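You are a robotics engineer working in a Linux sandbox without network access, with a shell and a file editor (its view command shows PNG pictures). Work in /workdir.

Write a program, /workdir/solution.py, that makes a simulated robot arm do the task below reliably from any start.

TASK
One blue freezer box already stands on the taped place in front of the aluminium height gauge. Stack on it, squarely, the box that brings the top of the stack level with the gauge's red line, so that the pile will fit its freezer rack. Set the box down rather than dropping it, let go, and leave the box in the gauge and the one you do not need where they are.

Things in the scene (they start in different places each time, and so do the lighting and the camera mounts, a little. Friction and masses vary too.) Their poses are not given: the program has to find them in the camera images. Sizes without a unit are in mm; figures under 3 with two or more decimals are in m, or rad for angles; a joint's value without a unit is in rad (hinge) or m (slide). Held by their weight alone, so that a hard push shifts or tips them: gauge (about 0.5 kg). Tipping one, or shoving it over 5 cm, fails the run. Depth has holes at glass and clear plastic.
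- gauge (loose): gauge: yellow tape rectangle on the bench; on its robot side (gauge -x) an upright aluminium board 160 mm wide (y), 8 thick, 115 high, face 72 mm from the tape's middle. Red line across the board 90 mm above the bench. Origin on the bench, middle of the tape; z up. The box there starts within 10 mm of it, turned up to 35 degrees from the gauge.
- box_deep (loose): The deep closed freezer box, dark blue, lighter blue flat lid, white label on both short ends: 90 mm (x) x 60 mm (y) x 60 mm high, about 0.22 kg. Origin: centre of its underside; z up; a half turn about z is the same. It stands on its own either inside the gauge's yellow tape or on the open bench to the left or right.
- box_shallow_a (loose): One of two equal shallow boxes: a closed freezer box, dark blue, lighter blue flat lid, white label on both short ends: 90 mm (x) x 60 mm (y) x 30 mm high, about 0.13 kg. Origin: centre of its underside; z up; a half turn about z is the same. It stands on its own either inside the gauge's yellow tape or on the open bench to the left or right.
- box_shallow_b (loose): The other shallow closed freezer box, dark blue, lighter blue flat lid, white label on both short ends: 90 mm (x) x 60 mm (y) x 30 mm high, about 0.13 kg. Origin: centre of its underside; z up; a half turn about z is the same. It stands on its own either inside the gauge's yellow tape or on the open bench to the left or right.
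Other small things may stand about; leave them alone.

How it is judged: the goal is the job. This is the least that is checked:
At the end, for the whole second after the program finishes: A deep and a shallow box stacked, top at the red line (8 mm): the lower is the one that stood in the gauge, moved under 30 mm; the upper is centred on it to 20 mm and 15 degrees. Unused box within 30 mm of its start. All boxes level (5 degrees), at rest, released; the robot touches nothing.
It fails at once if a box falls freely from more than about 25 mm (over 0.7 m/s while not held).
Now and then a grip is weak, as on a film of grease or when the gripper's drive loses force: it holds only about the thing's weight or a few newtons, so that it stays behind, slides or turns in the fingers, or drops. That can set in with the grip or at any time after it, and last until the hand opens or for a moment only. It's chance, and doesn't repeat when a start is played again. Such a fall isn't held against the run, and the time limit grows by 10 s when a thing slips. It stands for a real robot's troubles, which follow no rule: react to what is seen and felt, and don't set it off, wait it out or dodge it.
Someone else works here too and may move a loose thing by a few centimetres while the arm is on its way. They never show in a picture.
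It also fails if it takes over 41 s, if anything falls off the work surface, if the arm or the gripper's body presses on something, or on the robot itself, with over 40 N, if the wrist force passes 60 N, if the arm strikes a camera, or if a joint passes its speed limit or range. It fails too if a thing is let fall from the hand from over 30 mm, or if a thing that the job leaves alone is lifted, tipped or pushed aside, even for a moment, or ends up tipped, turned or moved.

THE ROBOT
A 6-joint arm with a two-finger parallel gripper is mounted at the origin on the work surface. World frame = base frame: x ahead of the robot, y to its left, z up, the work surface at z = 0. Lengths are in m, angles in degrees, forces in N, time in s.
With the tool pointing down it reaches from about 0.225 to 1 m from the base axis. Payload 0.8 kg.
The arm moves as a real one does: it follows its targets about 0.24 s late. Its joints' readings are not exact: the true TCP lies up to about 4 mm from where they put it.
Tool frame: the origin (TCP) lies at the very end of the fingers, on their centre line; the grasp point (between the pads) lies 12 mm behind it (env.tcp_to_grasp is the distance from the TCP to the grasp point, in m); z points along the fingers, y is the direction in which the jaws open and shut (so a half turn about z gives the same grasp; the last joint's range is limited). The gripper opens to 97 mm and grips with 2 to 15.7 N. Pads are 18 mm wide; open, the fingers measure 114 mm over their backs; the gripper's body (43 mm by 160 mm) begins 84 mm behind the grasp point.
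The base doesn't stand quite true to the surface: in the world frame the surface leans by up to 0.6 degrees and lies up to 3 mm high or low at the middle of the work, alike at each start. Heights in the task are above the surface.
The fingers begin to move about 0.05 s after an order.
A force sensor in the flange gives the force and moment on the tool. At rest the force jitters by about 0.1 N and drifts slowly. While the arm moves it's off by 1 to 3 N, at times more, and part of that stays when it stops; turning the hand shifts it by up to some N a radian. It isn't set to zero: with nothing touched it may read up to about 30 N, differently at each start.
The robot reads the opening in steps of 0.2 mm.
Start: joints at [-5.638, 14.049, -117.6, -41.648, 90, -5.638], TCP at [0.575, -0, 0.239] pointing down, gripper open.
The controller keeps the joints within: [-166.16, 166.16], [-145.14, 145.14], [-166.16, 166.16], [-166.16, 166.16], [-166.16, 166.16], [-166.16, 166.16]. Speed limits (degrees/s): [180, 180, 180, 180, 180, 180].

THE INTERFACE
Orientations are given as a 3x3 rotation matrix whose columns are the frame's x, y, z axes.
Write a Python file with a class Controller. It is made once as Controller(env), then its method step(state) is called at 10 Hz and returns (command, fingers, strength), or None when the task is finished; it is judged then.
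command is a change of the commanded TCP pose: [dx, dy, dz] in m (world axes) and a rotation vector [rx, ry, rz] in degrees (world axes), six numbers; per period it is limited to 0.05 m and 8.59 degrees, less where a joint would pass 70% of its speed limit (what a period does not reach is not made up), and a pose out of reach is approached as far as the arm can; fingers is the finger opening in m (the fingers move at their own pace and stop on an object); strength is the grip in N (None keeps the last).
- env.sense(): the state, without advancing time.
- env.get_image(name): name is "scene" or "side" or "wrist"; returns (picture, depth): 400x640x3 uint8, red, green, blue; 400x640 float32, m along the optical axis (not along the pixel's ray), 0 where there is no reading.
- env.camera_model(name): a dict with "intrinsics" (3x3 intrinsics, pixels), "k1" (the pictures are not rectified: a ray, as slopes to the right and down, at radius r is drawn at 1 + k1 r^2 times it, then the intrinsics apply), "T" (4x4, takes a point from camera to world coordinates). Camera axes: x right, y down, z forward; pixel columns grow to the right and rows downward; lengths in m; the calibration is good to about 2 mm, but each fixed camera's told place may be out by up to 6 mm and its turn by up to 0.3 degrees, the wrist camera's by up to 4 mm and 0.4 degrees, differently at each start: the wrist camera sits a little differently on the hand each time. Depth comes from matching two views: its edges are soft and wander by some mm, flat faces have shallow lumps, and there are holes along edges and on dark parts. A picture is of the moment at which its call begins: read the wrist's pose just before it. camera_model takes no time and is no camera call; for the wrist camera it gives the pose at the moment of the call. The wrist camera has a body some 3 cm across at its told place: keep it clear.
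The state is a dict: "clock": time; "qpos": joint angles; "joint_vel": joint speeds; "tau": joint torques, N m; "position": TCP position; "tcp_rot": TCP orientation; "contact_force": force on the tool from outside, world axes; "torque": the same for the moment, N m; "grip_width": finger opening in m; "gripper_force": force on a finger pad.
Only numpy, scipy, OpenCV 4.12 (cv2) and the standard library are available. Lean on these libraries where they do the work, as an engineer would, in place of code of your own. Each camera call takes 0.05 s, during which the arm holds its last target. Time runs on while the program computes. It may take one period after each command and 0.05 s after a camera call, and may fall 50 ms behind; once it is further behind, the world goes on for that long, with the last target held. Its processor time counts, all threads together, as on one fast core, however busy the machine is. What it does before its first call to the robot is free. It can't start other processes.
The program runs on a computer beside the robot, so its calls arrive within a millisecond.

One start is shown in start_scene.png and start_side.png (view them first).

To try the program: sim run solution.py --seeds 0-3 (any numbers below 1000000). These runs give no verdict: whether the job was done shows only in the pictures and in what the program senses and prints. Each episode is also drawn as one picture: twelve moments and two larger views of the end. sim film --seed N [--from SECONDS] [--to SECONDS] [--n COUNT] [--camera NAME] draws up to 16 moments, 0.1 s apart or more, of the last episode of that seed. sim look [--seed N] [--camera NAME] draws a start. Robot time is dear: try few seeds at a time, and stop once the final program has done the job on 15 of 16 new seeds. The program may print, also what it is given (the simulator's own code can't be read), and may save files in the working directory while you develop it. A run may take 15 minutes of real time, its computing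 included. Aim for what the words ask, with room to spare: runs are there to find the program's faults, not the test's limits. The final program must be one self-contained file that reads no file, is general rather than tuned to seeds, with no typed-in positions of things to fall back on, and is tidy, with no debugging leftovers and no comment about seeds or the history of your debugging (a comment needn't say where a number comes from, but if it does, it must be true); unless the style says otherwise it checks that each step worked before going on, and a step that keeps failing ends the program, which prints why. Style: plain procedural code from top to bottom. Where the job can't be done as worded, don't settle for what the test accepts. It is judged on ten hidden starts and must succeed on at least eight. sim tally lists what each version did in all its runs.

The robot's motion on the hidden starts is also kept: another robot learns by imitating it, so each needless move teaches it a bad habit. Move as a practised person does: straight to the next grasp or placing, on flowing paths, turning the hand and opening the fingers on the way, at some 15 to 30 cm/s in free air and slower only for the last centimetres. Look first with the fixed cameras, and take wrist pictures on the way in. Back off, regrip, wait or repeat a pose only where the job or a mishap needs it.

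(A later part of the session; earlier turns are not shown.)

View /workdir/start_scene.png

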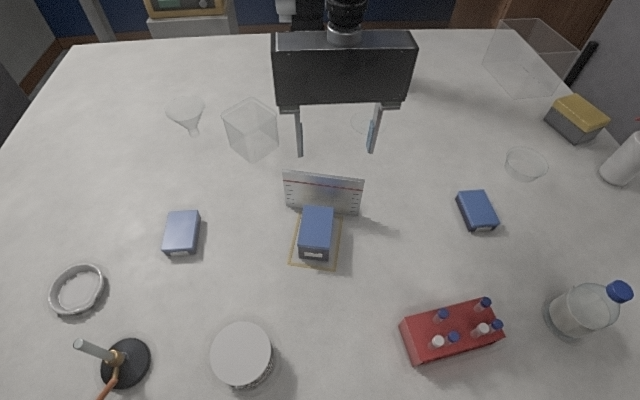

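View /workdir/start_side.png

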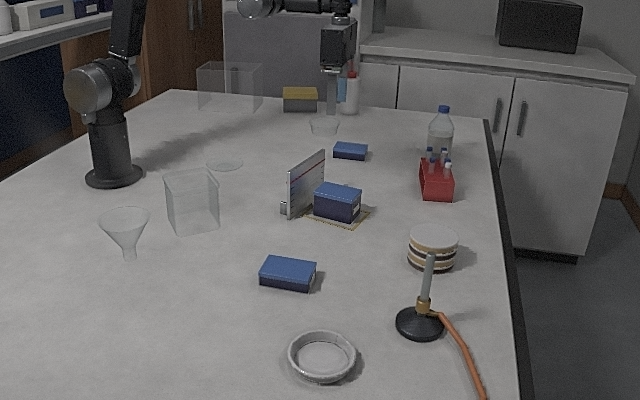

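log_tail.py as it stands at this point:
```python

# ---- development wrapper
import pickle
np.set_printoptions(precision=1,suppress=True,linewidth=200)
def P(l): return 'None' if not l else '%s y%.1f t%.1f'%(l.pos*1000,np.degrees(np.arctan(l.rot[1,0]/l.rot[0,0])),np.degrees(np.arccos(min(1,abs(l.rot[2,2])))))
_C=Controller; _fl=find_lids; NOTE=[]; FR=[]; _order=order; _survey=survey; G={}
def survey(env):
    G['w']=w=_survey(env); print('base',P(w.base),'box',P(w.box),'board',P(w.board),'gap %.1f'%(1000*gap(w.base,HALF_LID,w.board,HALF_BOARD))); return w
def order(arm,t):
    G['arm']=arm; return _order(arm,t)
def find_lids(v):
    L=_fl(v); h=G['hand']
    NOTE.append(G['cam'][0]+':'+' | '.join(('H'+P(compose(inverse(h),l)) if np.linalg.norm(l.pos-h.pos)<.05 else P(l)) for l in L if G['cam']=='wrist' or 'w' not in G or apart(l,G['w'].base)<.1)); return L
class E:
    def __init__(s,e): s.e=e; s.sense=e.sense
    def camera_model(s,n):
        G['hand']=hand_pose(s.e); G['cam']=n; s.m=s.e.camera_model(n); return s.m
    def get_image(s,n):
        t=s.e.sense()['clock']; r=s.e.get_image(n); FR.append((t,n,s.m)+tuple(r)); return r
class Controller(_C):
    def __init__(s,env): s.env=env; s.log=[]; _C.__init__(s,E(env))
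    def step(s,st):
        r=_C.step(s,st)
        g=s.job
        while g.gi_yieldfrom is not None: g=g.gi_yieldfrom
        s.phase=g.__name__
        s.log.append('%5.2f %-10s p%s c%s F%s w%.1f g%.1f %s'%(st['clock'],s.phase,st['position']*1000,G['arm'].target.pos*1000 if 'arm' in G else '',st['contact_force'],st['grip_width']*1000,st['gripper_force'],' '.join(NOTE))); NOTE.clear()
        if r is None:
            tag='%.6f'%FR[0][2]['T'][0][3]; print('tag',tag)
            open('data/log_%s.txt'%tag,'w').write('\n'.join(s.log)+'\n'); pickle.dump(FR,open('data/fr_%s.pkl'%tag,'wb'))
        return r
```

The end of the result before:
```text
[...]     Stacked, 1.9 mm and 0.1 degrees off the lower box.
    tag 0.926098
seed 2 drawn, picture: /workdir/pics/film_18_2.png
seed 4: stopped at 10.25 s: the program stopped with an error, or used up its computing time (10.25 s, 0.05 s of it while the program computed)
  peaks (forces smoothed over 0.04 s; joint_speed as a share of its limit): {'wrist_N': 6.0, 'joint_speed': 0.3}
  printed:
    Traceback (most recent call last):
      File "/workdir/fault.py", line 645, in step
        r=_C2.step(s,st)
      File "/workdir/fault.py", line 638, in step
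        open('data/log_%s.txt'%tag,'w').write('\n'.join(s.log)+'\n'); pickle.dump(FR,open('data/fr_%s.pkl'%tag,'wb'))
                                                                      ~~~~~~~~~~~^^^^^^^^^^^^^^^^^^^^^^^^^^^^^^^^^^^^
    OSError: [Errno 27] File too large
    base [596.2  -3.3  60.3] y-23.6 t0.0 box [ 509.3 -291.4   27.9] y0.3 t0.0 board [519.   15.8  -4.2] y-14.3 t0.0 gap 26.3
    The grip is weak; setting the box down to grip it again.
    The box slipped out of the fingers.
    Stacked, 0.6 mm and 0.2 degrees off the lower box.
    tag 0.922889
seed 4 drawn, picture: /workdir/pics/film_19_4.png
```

```bash
cd /workdir; sed -i "s/; pickle.dump(FR,open('data\/fr_%s.pkl'%tag,'wb'))/; pickle.dump(FR[-12:],open('data\/fr_%s.pkl'%tag,'wb'))/" log_tail.py; for t in 0.906728 0.926098 0.922889; do echo; tail -n +15 data/log_$t.txt | cut -c1-190; done
```

View /workdir/pics/film_19_4.png

```text

 2.15 reach_box  p[519.  335.3  56.4] c[520.4 336.2  28.9] F[  5.    9.5 -15.5] w95.0 g0.0 w:H[ 1.2 -1.1 -8.4] y0.0 t0.0
 2.30 grip       p[519.3 335.8  40.4] c[520.4 336.2  28.9] F[  5.1   9.7 -14.4] w95.0 g0.0 w:H[  1.3  -0.6 -24.4] y-0.0 t0.0
 2.45 grip       p[519.3 335.7  32.9] c[520.4 336.2  28.9] F[  5.3   9.2 -14.8] w91.7 g0.0 
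 2.55 grip       p[519.3 335.7  30.9] c[520.4 336.2  28.9] F[  5.6   8.5 -14.9] w79.0 g0.0 
 2.65 grip       p[519.4 335.8  30.1] c[520.4 336.2  28.9] F[  6.2   9.2 -13.9] w64.4 g0.1 
 2.75 carry      p[520.1 336.1  30.1] c[520.6 335.9  35.8] F[  4.3   8.1 -13.4] w59.9 g15.0 
 2.85 carry      p[520.4 336.2  30.1] c[520.6 335.8  28.4] F[  4.5   8.  -14. ] w60.1 g2.0 w:H[  1.5   3.  -34.7] y-0.2 t0.1
 3.00 carry      p[520.4 336.2  30. ] c[520.7 335.8  27.1] F[  4.7   7.5 -11.2] w60.1 g2.0 w:H[  1.4   3.  -34.8] y-0.2 t0.1
 3.15 touch_down p[520.4 336.2  30. ] c[520.7 335.8  26.5] F[  4.5   8.2 -11.9] w60.1 g2.0 s:[566.5 -27.7  32.8] y-15.1 t0.0
 3.30 touch_down p[520.9 336.2  30.1] c[520.7 335.8  25.9] F[  5.6   8.6 -17.5] w60.1 g2.0 
 3.40 touch_down p[521.3 336.4  30.4] c[520.7 335.8  25.3] F[  5.2   8.5 -17. ] w60.1 g2.0 
 3.50 touch_down p[521.7 336.5  29.8] c[520.7 335.8  24.7] F[  4.1   8.4 -11.3] w60.1 g2.0 
 3.60 touch_down p[521.8 336.5  28.9] c[520.7 335.8  24.1] F[  5.    8.9 -11.5] w60.1 g2.0 
 3.70 touch_down p[521.8 336.5  27.7] c[520.7 335.8  23.5] F[  5.2   8.6 -11.2] w60.1 g2.0 
 3.80 touch_down p[521.7 336.5  26.6] c[520.7 335.8  22.9] F[  5.7   9.1 -11.2] w60.1 g2.0 
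 3.90 touch_down p[521.6 336.6  25.8] c[520.7 335.8  22.3] F[  5.9   9.4 -11.4] w60.1 g2.0 
 4.00 touch_down p[521.6 336.6  25. ] c[520.7 335.8  21.7] F[  5.3  10.8 -11.1] w60.1 g2.0 
 4.10 touch_down p[521.5 336.5  24.3] c[520.7 335.8  21.1] F[  5.8  10.4 -10.9] w60.1 g2.0 
 4.20 touch_down p[521.4 336.5  23.6] c[520.7 335.8  20.5] F[  6.   10.7 -10.7] w60.1 g2.0 
 4.30 touch_down p[521.4 336.4  22.9] c[520.7 335.8  19.9] F[  6.2  10.5 -10.9] w60.1 g2.0 
 4.40 touch_down p[521.3 336.4  22.3] c[520.7 335.8  19.3] F[  5.5  10.6 -11.1] w60.1 g2.0 
 4.50 touch_down p[521.3 336.4  21.7] c[520.7 335.8  18.7] F[  6.2  10.4 -11. ] w60.1 g2.0 
 4.60 touch_down p[521.3 336.4  21. ] c[520.7 335.8  18.1] F[  6.1  10.6 -11. ] w60.1 g2.0 
 4.70 touch_down p[521.2 336.4  20.4] c[520.7 335.8  17.5] F[  5.6  10.5 -10.7] w60.1 g2.0 
 4.80 touch_down p[521.2 336.3  19.8] c[520.7 335.8  16.9] F[  5.8  10.5 -11.2] w60.1 g2.0 
 4.90 touch_down p[521.2 336.4  19.2] c[520.7 335.8  16.3] F[  5.9  10.5 -11.1] w60.1 g2.0 
 5.00 touch_down p[521.1 336.3  18.6] c[520.7 335.8  15.7] F[  5.7  10.4 -11. ] w60.1 g2.0 
 5.10 touch_down p[521.1 336.3  17.9] c[520.7 335.8  15.1] F[  5.6  10.3 -11.2] w60.1 g2.0 
 5.20 touch_down p[521.1 336.3  17.3] c[520.7 335.8  14.5] F[  5.4  10.  -11.1] w60.1 g2.0 
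 5.30 touch_down p[521.1 336.3  16.7] c[520.7 335.8  13.9] F[  6.   10.4 -11.1] w60.1 g2.0 
 5.40 touch_down p[521.1 336.3  16.1] c[520.7 335.8  13.3] F[  5.6  10.7 -11.2] w60.1 g2.0 
 5.50 touch_down p[521.  336.2  15.5] c[520.7 335.8  12.7] F[  5.6  10.1 -11.1] w60.1 g2.0 
 5.60 touch_down p[521.  336.1  14.8] c[520.7 335.8  12.1] F[  5.1  10.1 -11. ] w60.1 g2.0 
 5.70 stack_box  p[521.1 335.8  14.1] c[520.7 335.8  12.1] F[  5.1  10.4 -11. ] w60.1 g2.0 

 2.15 reach_box  p[490.5 317.8  57.4] c[489.9 318.3  26.9] F[ -1.1  -4.2 -12.9] w95.0 g0.0 w:H[-0.8 -0.2 -5.4] y0.1 t0.2
 2.30 grip       p[490.8 318.3  40.9] c[489.9 318.3  26.9] F[ -0.3  -3.8 -12.4] w95.0 g0.0 w:H[ -0.8   0.3 -21.9] y0.1 t0.2
 2.45 grip       p[490.5 318.2  32.4] c[489.9 318.3  26.9] F[ -0.8  -3.8 -12.8] w91.7 g0.0 
 2.55 grip       p[490.5 318.2  30. ] c[489.9 318.3  26.9] F[ -0.9  -3.8 -13. ] w79.0 g0.0 
 2.65 grip       p[490.5 318.2  29. ] c[489.9 318.3  26.9] F[ -0.5  -3.7 -12.7] w64.4 g0.0 
 2.75 carry      p[490.7 318.4  28.9] c[490.1 317.9  33.9] F[-2.9 -5.2 -7.1] w59.9 g15.0 
 2.85 carry      p[490.7 318.4  28.9] c[494.  310.2  58.3] F[-3.3 -5.3 -6.2] w59.9 g15.0 w:H[ -0.6   2.1 -33.9] y0.1 t0.2
 3.00 carry      p[490.3 318.2  28.9] c[503.3 291.7  76.1] F[  0.7  -3.5 -10.1] w59.9 g15.0 w:H[ -0.6   2.1 -33.9] y0.1 t0.1
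 3.15 carry      p[489.7 316.   41. ] c[518.1 262.3  86.7] F[ -0.1  -3.5 -14.3] w59.9 g15.0 s:[526.3 -26.8  32. ] y3.8 t0.0
 3.30 carry      p[497.9 304.3  62.8] c[536.2 226.6  90.2] F[ -0.8  -4.1 -14. ] w59.9 g15.0 w:H[ -0.6   2.1 -33.9] y0.1 t0.1
 3.45 carry      p[510.  282.2  78.5] c[536.3 226.6  53. ] F[ -1.5  -2.  -14.1] w60.1 g2.0 w:H[ -0.7   2.  -33.8] y0.3 t0.2
 3.60 carry      p[524.4 252.6  86. ] c[536.3 226.6  35.9] F[ -0.6  -4.2 -12.6] w60.1 g2.0 s:[526.6 -27.4  32. ] y2.8 t0.0
 3.75 carry      p[535.7 236.3  78.1] c[536.7 226.8  29.1] F[ -1.1  -3.5 -12.7] w60.1 g2.0 w:H[ -0.7   2.1 -33.8] y0.2 t0.9
 3.90 carry      p[537.9 230.5  57.2] c[536.7 226.7  28.3] F[ -0.9  -3.4 -13.7] w60.1 g2.0 w:H[ -0.6   2.1 -33.9] y0.2 t0.8
 4.05 touch_down p[537.9 228.4  41.4] c[536.7 226.7  27.7] F[  0.8  -4.5 -14.7] w60.1 g2.0 s:[526.8 -26.4  31.9] y0.6 t0.0
 4.20 touch_down p[537.3 227.4  33.2] c[536.7 226.7  27.1] F[ -1.2  -3.5 -13.7] w60.1 g2.0 
 4.30 touch_down p[537.4 227.1  31. ] c[536.7 226.7  26.5] F[ -0.   -3.8 -13.9] w60.1 g2.0 
 4.40 touch_down p[537.4 227.   29.7] c[536.7 226.7  25.9] F[  0.1  -3.4 -13.9] w60.1 g2.0 
 4.50 touch_down p[537.5 226.8  28.8] c[536.7 226.7  25.3] F[  0.   -2.7 -12.8] w60.1 g2.0 
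 4.60 let_go     p[537.8 226.9  28.4] c[536.7 226.7  25.3] F[-1.9 -3.7 -8. ] w60.1 g2.0 
 4.70 let_go     p[537.8 226.9  27.9] c[536.7 226.7  25.3] F[ -0.3  -3.7 -11.4] w63.1 g0.0 
 4.80 reach_box  p[537.3 226.7  26.6] c[536.3 225.1  26.4] F[  0.   -3.4 -12.3] w75.9 g0.0 w:H[  0.1   1.7 -35.8] y0.2 t0.9
 4.95 grip       p[537.3 226.7  26.2] c[536.3 225.1  26.4] F[ -0.2  -3.3 -12.3] w87.8 g0.0 w:H[  0.1   1.6 -36.3] y0.2 t0.9
 5.10 grip       p[535.9 225.2  24.8] c[536.3 225.1  26.4] F[  0.2  -4.  -13.2] w91.5 g0.0 
 5.20 grip       p[534.8 224.2  23.9] c[536.3 225.1  26.4] F[ -0.4  -3.3 -12.9] w78.9 g0.0 
 5.30 grip       p[534.1 224.2  23.4] c[536.3 225.1  26.4] F[ -0.5  -2.3 -12.2] w64.4 g0.3 
 5.40 carry      p[533.8 224.   23.4] c[536.4 224.8  33.4] F[ -0.2  -3.1 -12.9] w59.9 g15.0 
 5.50 carry      p[533.6 224.   23.8] c[538.  218.   58.4] F[ -1.   -3.6 -14.4] w59.9 g15.0 w:H[  1.7   2.2 -39.1] y0.0 t0.4
 5.65 carry      p[534.5 224.1  28.8] c[542.6 199.3  76.7] F[ -0.6  -3.1 -15.6] w59.9 g15.0 w:H[  1.6   2.1 -39.1] y0.2 t0.3
 5.80 carry      p[537.  220.8  44.7] c[549.3 172.   84.4] F[ -0.4  -3.1 -15.1] w59.9 g15.0 s:[527.1 -26.4  31.8] y0.4 t0.0
 5.95 carry      p[541.7 209.6  65.1] c[557.6 133.4  85. ] F[ -1.1  -3.  -15.2] w59.9 g15.0 w:H[  1.6   2.2 -39.1] y-0.1 t0.2
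 6.10 carry      p[548.8 189.3  79.8] c[559.5  94.   85. ] F[ -1.3  -2.5 -14.8] w59.9 g15.0 w:H[  1.6   2.2 -39.1] y0.0 t0.5
 6.25 carry      p[558.9 159.   87.6] c[553.1  54.9  85. ] F[ -0.6  -4.  -13.9] w59.9 g15.0 s:[526.7 -25.9  31.9] y1.9 t0.0
 6.40 carry      p[563.2 121.9  89. ] c[541.4  16.   84.2] F[ -1.1  -3.5 -14.9] w59.9 g15.0 w:[527.6 -24.6  31.6] y4.0 t0.0 | H[  1.5   2.1 -39.1] y0.2 t0.7
 6.55 carry      p[562.   82.8  89.2] c[528.1 -19.   77.9] F[  1.1  -2.9 -15.1] w59.9 g15.0 w:H[  1.7   2.2 -39.1] y0.1 t0.9 | [527.7 -25.3  31.5] y4.1 t0.0
 6.70 carry      p[554.8  43.4  88.9] c[526.5 -23.1  64.7] F[  0.8  -2.1 -15.5] w59.9 g15.0 s:H[  0.9   2.2 -40.7] y0.5 t1.1 | [527.1 -24.1  32. ] y3.5 t0.0
 6.85 carry      p[543.8   6.3  85.5] c[526.8 -23.2  55. ] F[  0.5  -3.6 -14.1] w59.9 g15.0 w:H[  1.7   2.1 -39.1] y0.2 t1.3
 7.00 carry      p[537.8 -14.4  81.4] c[527.2 -23.3  52.3] F[  0.5  -3.8 -13.5] w59.9 g15.0 w:H[  1.7   2.1 -39.1] y0.1 t1.9
 7.15 touch_down p[532.  -20.9  67.6] c[527.2 -23.3  51.7] F[  0.7  -3.1 -13.5] w59.9 g15.0 s:H[  1.4   2.5 -40.5] y-0.8 t1.7
 7.30 touch_down p[529.  -22.4  57.8] c[527.2 -23.3  51.1] F[ -0.   -3.4 -13.9] w59.9 g15.0 
 7.40 touch_down p[528.3 -22.7  55. ] c[527.2 -23.3  50.5] F[ -0.4  -2.8 -14.1] w59.9 g15.0 
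 7.50 touch_down p[528.1 -22.9  53.5] c[527.2 -23.3  49.9] F[ -0.4  -3.1 -14.1] w59.9 g15.0 
 7.60 let_go     p[528.4 -23.   53. ] c[527.2 -23.3  49.9] F[ -1.   -2.4 -10.6] w59.9 g15.0 
 7.70 let_go     p[528.5 -23.1  52.4] c[527.2 -23.3  49.9] F[ -0.2  -2.9 -12.7] w63.1 g0.0 
 7.80 rise       p[528.5 -23.3  51.7] c[527.2 -23.3  53.8] F[ -0.6  -3.1 -12.5] w75.9 g0.0 
 7.90 rise       p[528.  -23.3  51.2] c[527.2 -23.3  64. ] F[ -1.   -3.4 -12.9] w83.9 g0.0 
 8.00 rise       p[527.7 -23.2  51.1] c[527.2 -23.3  78.4] F[  0.2  -3.6 -12. ] w84.8 g0.0 
 8.10 rise       p[525.9 -23.   52.1] c[527.2 -23.3  95. ] F[  0.4  -3.5 -12. ] w85.0 g0.0 
 8.20 rise       p[525.2 -22.9  60.8] c[527.2 -23.3 111.5] F[  0.1  -3.4 -13.2] w85.0 g0.0 
 8.30 rise       p[524.2 -22.7  73.5] c[527.2 -23.3 125.9] F[ -0.4  -2.4 -13.2] w85.0 g0.0 
 8.40 rise       p[522.6 -22.5  87.3] c[527.2 -23.3 136.1] F[  0.3  -3.  -13.5] w85.0 g0.0 
 8.50 rise       p[522.9 -22.5 102.4] c[527.2 -23.3 140. ] F[  0.   -4.3 -13.6] w85.0 g0.0 
 8.60 withdraw_and_look p[523.3 -22.6 116.1] c[527.2 -23.3 140. ] F[  0.5  -3.5 -13.7] w85.0 g0.0 
 8.70 stack_box  p[523.6 -22.7 126.5] c[527.2 -23.3 140. ] F[ -0.2  -3.4 -13.3] w85.0 g0.0 w:H[ 4.8  2.9 35.5] y0.3 t1.6

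 2.20 grip       p[ 508.9 -293.8   20.7] c[ 509.1 -294.1    4.4] F[-10.4  -0.3  -2.7] w95.0 g0.0 w:H[ 0.5  0.3 -6.6] y-0.3 t0.1
 2.35 grip       p[ 508.3 -293.5   10.5] c[ 509.1 -294.1    4.4] F[-9.7 -0.9 -2.9] w91.7 g0.0 
 2.45 grip       p[ 508.1 -293.3    7.4] c[ 509.1 -294.1    4.4] F[-10.2  -1.2  -2.3] w79.0 g0.0 
 2.55 grip       p[ 508.1 -293.1    6. ] c[ 509.1 -294.1    4.4] F[-10.5  -0.6  -3. ] w64.4 g0.0 
 2.65 carry      p[ 508.3 -293.1    5.7] c[ 509.1 -293.9   11.4] F[-12.4   1.    2.5] w59.9 g15.0 
 2.75 carry      p[ 508.6 -293.4    5.8] c[ 510.5 -289.    37.1] F[-11.6   0.6  -0.7] w59.9 g15.0 w:H[  1.2   1.6 -21.5] y-0.1 t0.1
 2.90 carry      p[ 508.5 -293.3    5.8] c[ 515.9 -270.5   66.4] F[-9.9 -0.6 -3.6] w59.9 g15.0 w:H[  1.2   1.6 -21.5] y-0.0 t0.2
 3.05 carry      p[ 508.9 -293.4   20.1] c[ 524.4 -241.6   85.4] F[-10.8  -1.6  -6.9] w59.9 g15.0 s:[595.9  -2.9  60.2] y-23.4 t0.0
 3.20 carry      p[ 515.3 -286.1   47.9] c[ 535.3 -204.2   96.3] F[-9.  -1.7 -4.6] w59.9 g15.0 w:H[  1.2   1.7 -21.5] y-0.0 t0.3
 3.35 carry      p[ 522.8 -265.7   71.9] c[ 535.4 -204.2   55.8] F[-9.3 -0.1 -2.5] w62.1 g0.0 w:H[  1.1   1.7 -13.1] y-0.2 t0.5
 3.50 carry      p[ 532.8 -235.9   88.5] c[ 535.4 -204.2   30.3] F[-10.5   0.2  -2.3] w64.0 g0.0 s:[595.7  -3.3  60.1] y-23.9 t0.0
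 3.65 carry      p[ 539.2 -218.7   81.7] c[ 540.3 -178.    70.2] F[-10.9   0.6  -4. ] w60.8 g0.0 w:[ 534.8 -258.1   27.8] y-6.9 t0.0
 3.80 carry      p[ 539.9 -212.1   57.4] c[ 540.3 -178.    70.2] F[-10.6  -1.4  -3.7] w46.3 g0.0 
 3.90 let_go     p[ 539.  -201.8   53.2] c[ 540.3 -178.    70.2] F[-12.   -0.5  -6.1] w48.7 g0.0 
 4.00 let_go     p[ 540.5 -190.4   60.1] c[ 540.3 -178.    70.2] F[-11.   -1.4  -4.1] w61.6 g0.0 
 4.10 rise       p[ 541.6 -183.8   66.8] c[ 540.3 -178.    74.1] F[-10.8  -0.7  -3.9] w76.1 g0.0 w:[ 535.4 -257.7   27.6] y-6.9 t0.0
 4.25 rise       p[ 541.4 -179.7   70.1] c[ 540.3 -178.    84.1] F[-10.3  -0.8  -3.7] w93.4 g0.0 
 4.35 rise       p[ 540.9 -178.7   71.5] c[ 540.3 -178.    97.7] F[-10.6  -0.9  -4.1] w94.9 g0.0 
 4.45 rise       p[ 540.3 -178.1   75.6] c[ 540.3 -178.   112.5] F[-10.7  -0.7  -4. ] w95.0 g0.0 
 4.55 rise       p[ 539.1 -177.5   83.4] c[ 540.3 -178.   126.2] F[-10.5   0.4  -4.6] w95.0 g0.0 
 4.65 rise       p[ 537.4 -176.6   94.1] c[ 540.3 -178.   136.1] F[-9.8 -0.2 -4. ] w95.0 g0.0 
 4.75 rise       p[ 537.1 -176.4  106.9] c[ 540.3 -178.   140. ] F[-9.9 -1.  -2.9] w95.0 g0.0 
 4.85 withdraw_and_look p[ 537.5 -176.6  119.5] c[ 540.3 -178.   140. ] F[-10.2   0.1  -2.4] w95.0 g0.0 
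 4.95 reach_box  p[ 538.5 -177.   129.6] c[ 539.9 -185.   139.9] F[-11.4   0.1  -3.4] w95.0 g0.0 w:[ 535.  -257.4   27.9] y-7.3 t0.0
 5.10 reach_box  p[ 539.9 -177.6  137.3] c[ 538.1 -211.   137.2] F[-10.7   0.5  -3.9] w95.0 g0.0 w:[ 535.  -257.4   28. ] y-7.2 t0.0
 5.25 reach_box  p[ 540.9 -178.9  139.2] c[ 535.7 -246.7  119.7] F[-10.3   0.5  -4. ] w95.0 g0.0 w:[ 535.  -257.4   28. ] y-7.0 t0.0
 5.40 reach_box  p[ 541.1 -195.   142.4] c[ 534.8 -257.1   97.1] F[-10.8   0.9  -2.9] w95.0 g0.0 w:[ 534.7 -257.7   28.1] y-7.2 t0.0
 5.55 reach_box  p[ 539.3 -222.8  134.1] c[ 534.6 -258.1   68.6] F[-10.7   0.1  -3.2] w95.0 g0.0 w:[ 534.6 -258.2   28.1] y-6.8 t0.0
 5.70 reach_box  p[ 537.7 -244.3  116.5] c[ 534.6 -258.3   30.8] F[-9.9 -1.1 -1.5] w95.0 g0.0 w:[ 534.6 -258.3   28.1] y-7.1 t0.0
 5.85 reach_box  p[ 537.  -254.1   92.3] c[ 534.5 -258.4   13. ] F[-11.5  -0.9  -2.9] w95.0 g0.0 w:[ 534.5 -258.4   28. ] y-7.2 t0.0
 6.00 reach_box  p[ 537.8 -257.9   61.5] c[ 534.9 -258.6    5.8] F[-10.7  -1.4  -3.4] w95.0 g0.0 w:H[-3.   0.8 33.6] y-0.4 t0.6
 6.15 reach_box  p[ 537.3 -258.8   34.5] c[ 535.1 -258.8    4.7] F[-10.1  -0.6  -4.3] w95.0 g0.0 w:H[-2.2  0.3  6.8] y-0.1 t0.4
 6.30 grip       p[ 536.6 -258.8   18.1] c[ 535.1 -258.8    4.7] F[-11.1  -0.9  -2.7] w95.0 g0.0 w:H[-1.2  0.1 -9.5] y-0.0 t0.3
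 6.45 grip       p[ 535.8 -258.7    9.9] c[ 535.1 -258.8    4.7] F[-10.4  -0.4  -3.3] w91.7 g0.0 
 6.55 grip       p[ 535.6 -258.7    7.7] c[ 535.1 -258.8    4.7] F[-10.3  -0.7  -2.7] w79.0 g0.0 
 6.65 grip       p[ 535.5 -258.7    6.6] c[ 535.1 -258.8    4.7] F[-10.4  -0.8  -2.3] w64.4 g0.0 
 6.75 carry      p[ 535.7 -258.6    6.4] c[ 535.2 -258.6   11.7] F[-12.    0.8   1.7] w59.9 g15.0 
 6.85 carry      p[ 535.7 -258.6    6.4] c[ 536.2 -254.3   37.5] F[-12.2   0.7   2.5] w59.9 g15.0 w:H[ -0.1   1.6 -21.1] y-0.0 t0.2
 7.00 carry      p[ 535.5 -258.5    6.5] c[ 540.5 -235.8   69.3] F[-9.  -1.5 -3.3] w59.9 g15.0 w:H[ -0.    1.6 -21. ] y0.1 t0.1
 7.15 carry      p[ 535.2 -258.3   20.2] c[ 542.6 -226.8   84.6] F[-10.5  -2.2  -5.7] w59.9 g15.0 s:[596.1  -3.   60.2] y-23.2 t0.0
 7.30 carry      p[ 540.5 -251.6   48.8] c[ 547.5 -206.    93.4] F[-9.  -1.  -3.9] w59.9 g15.0 w:H[ -0.2   1.6 -21.1] y0.1 t0.3
 7.45 carry      p[ 544.3 -240.5   72. ] c[ 556.4 -168.5   99.4] F[-11.   -1.1  -4.8] w59.9 g15.0 w:H[ -0.2   1.6 -21.1] y-0.0 t0.5
 7.60 carry      p[ 546.7 -222.    85.8] c[ 565.7 -129.1   99.6] F[-10.5  -0.7  -3.7] w59.9 g15.0 s:[596.2  -3.3  60.1] y-23.4 t0.0
 7.75 carry      p[ 553.3 -193.7   94.8] c[575.  -89.7  99.2] F[-10.3  -1.1  -4.6] w59.9 g15.0 w:H[ -0.2   1.6 -21.1] y0.0 t0.4
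 7.90 carry      p[ 562.1 -158.3   99. ] c[584.3 -50.3  97.9] F[-9.9  0.6 -4.2] w59.9 g15.0 w:H[ -0.3   1.6 -21.1] y0.0 t0.4
 8.05 carry      p[ 571.1 -120.    99.9] c[593.3 -12.2  96.2] F[-10.1  -1.4  -3.9] w59.9 g15.0 s:[595.9  -3.3  60.2] y-22.8 t0.0
 8.20 carry      p[578.  -80.4  99.9] c[596.9  -4.3  82. ] F[-10.3  -1.6  -5. ] w59.9 g15.0 w:[595.8  -5.6  59.8] y-23.3 t0.0 | H[ -0.4   1.5 -21.1] y0.1 t0.4
 8.35 carry      p[585.6 -42.1 100.5] c[599.6  -5.   71.8] F[-10.7   1.4  -4.1] w59.9 g15.0 w:[598.4  -6.2  59.8] y-23.6 t0.0 | H[ -0.4   1.5 -21.1] y-0.1 t0.6
 8.50 carry      p[591.3 -18.2  93.2] c[599.6  -5.   68.7] F[-12.5   0.5  -4.5] w59.9 g15.0 s:H[ -2.5  -0.6 -21.7] y1.1 t0.5
 8.65 touch_down p[596.1  -9.3  81.7] c[599.6  -5.   68.1] F[-10.5  -0.2  -4.5] w59.9 g15.0 w:H[ -0.5   1.6 -21.1] y0.1 t0.6
 8.80 touch_down p[598.3  -6.7  73.4] c[599.6  -5.   67.5] F[-10.4   0.3  -4.1] w59.9 g15.0 
 8.90 touch_down p[599.1  -6.   71. ] c[599.6  -5.   66.9] F[-10.5   0.4  -3.9] w59.9 g15.0 
 9.00 touch_down p[599.7  -5.6  69.8] c[599.6  -5.   66.3] F[-10.6  -0.2  -4.4] w59.9 g15.0 
 9.10 touch_down p[599.9  -5.4  68.9] c[599.6  -5.   65.7] F[-10.7   0.   -3.6] w59.9 g15.0 
 9.20 let_go     p[600.1  -5.4  68.4] c[599.6  -5.   65.7] F[-13.1  -0.1   0.6] w59.9 g15.0 
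 9.30 let_go     p[600.4  -5.4  68. ] c[599.6  -5.   65.7] F[-10.8  -0.1  -2.4] w63.1 g0.0 
 9.40 rise       p[600.5  -5.4  67.3] c[599.6  -5.   69.8] F[-11.1   0.1  -2.7] w75.9 g0.0 
 9.50 rise       p[600.4  -5.4  66.9] c[599.6  -5.   80.4] F[-11.   -0.1  -2.5] w83.9 g0.0 
 9.60 rise       p[600.4  -5.4  66.9] c[599.6  -5.   95. ] F[-10.9   0.   -2.3] w84.8 g0.0 
 9.70 rise       p[598.4  -5.2  67.5] c[599.6  -5.  110.8] F[-10.9  -0.   -3.4] w85.0 g0.0 
 9.80 rise       p[598.8  -4.9  76.9] c[599.6  -5.  125.3] F[-10.2  -1.1  -3.1] w85.0 g0.0 
 9.90 rise       p[600.   -4.8  91.4] c[599.6  -5.  135.9] F[-12.7  -0.1  -3.2] w85.0 g0.0 
10.00 rise       p[600.6  -4.8 106.3] c[599.6  -5.  140. ] F[-11.5  -0.5  -3.1] w85.0 g0.0 
10.10 withdraw_and_look p[600.9  -4.8 119.8] c[599.6  -5.  140. ] F[-11.2   0.7  -4. ] w85.0 g0.0 
10.20 stack_box  p[600.9  -4.8 130.2] c[599.6  -5.  140. ] F[-10.5   1.6  -2.8] w85.0 g0.0 w:H[-1.8  2.2 40.4] y0.2 t0.8
```

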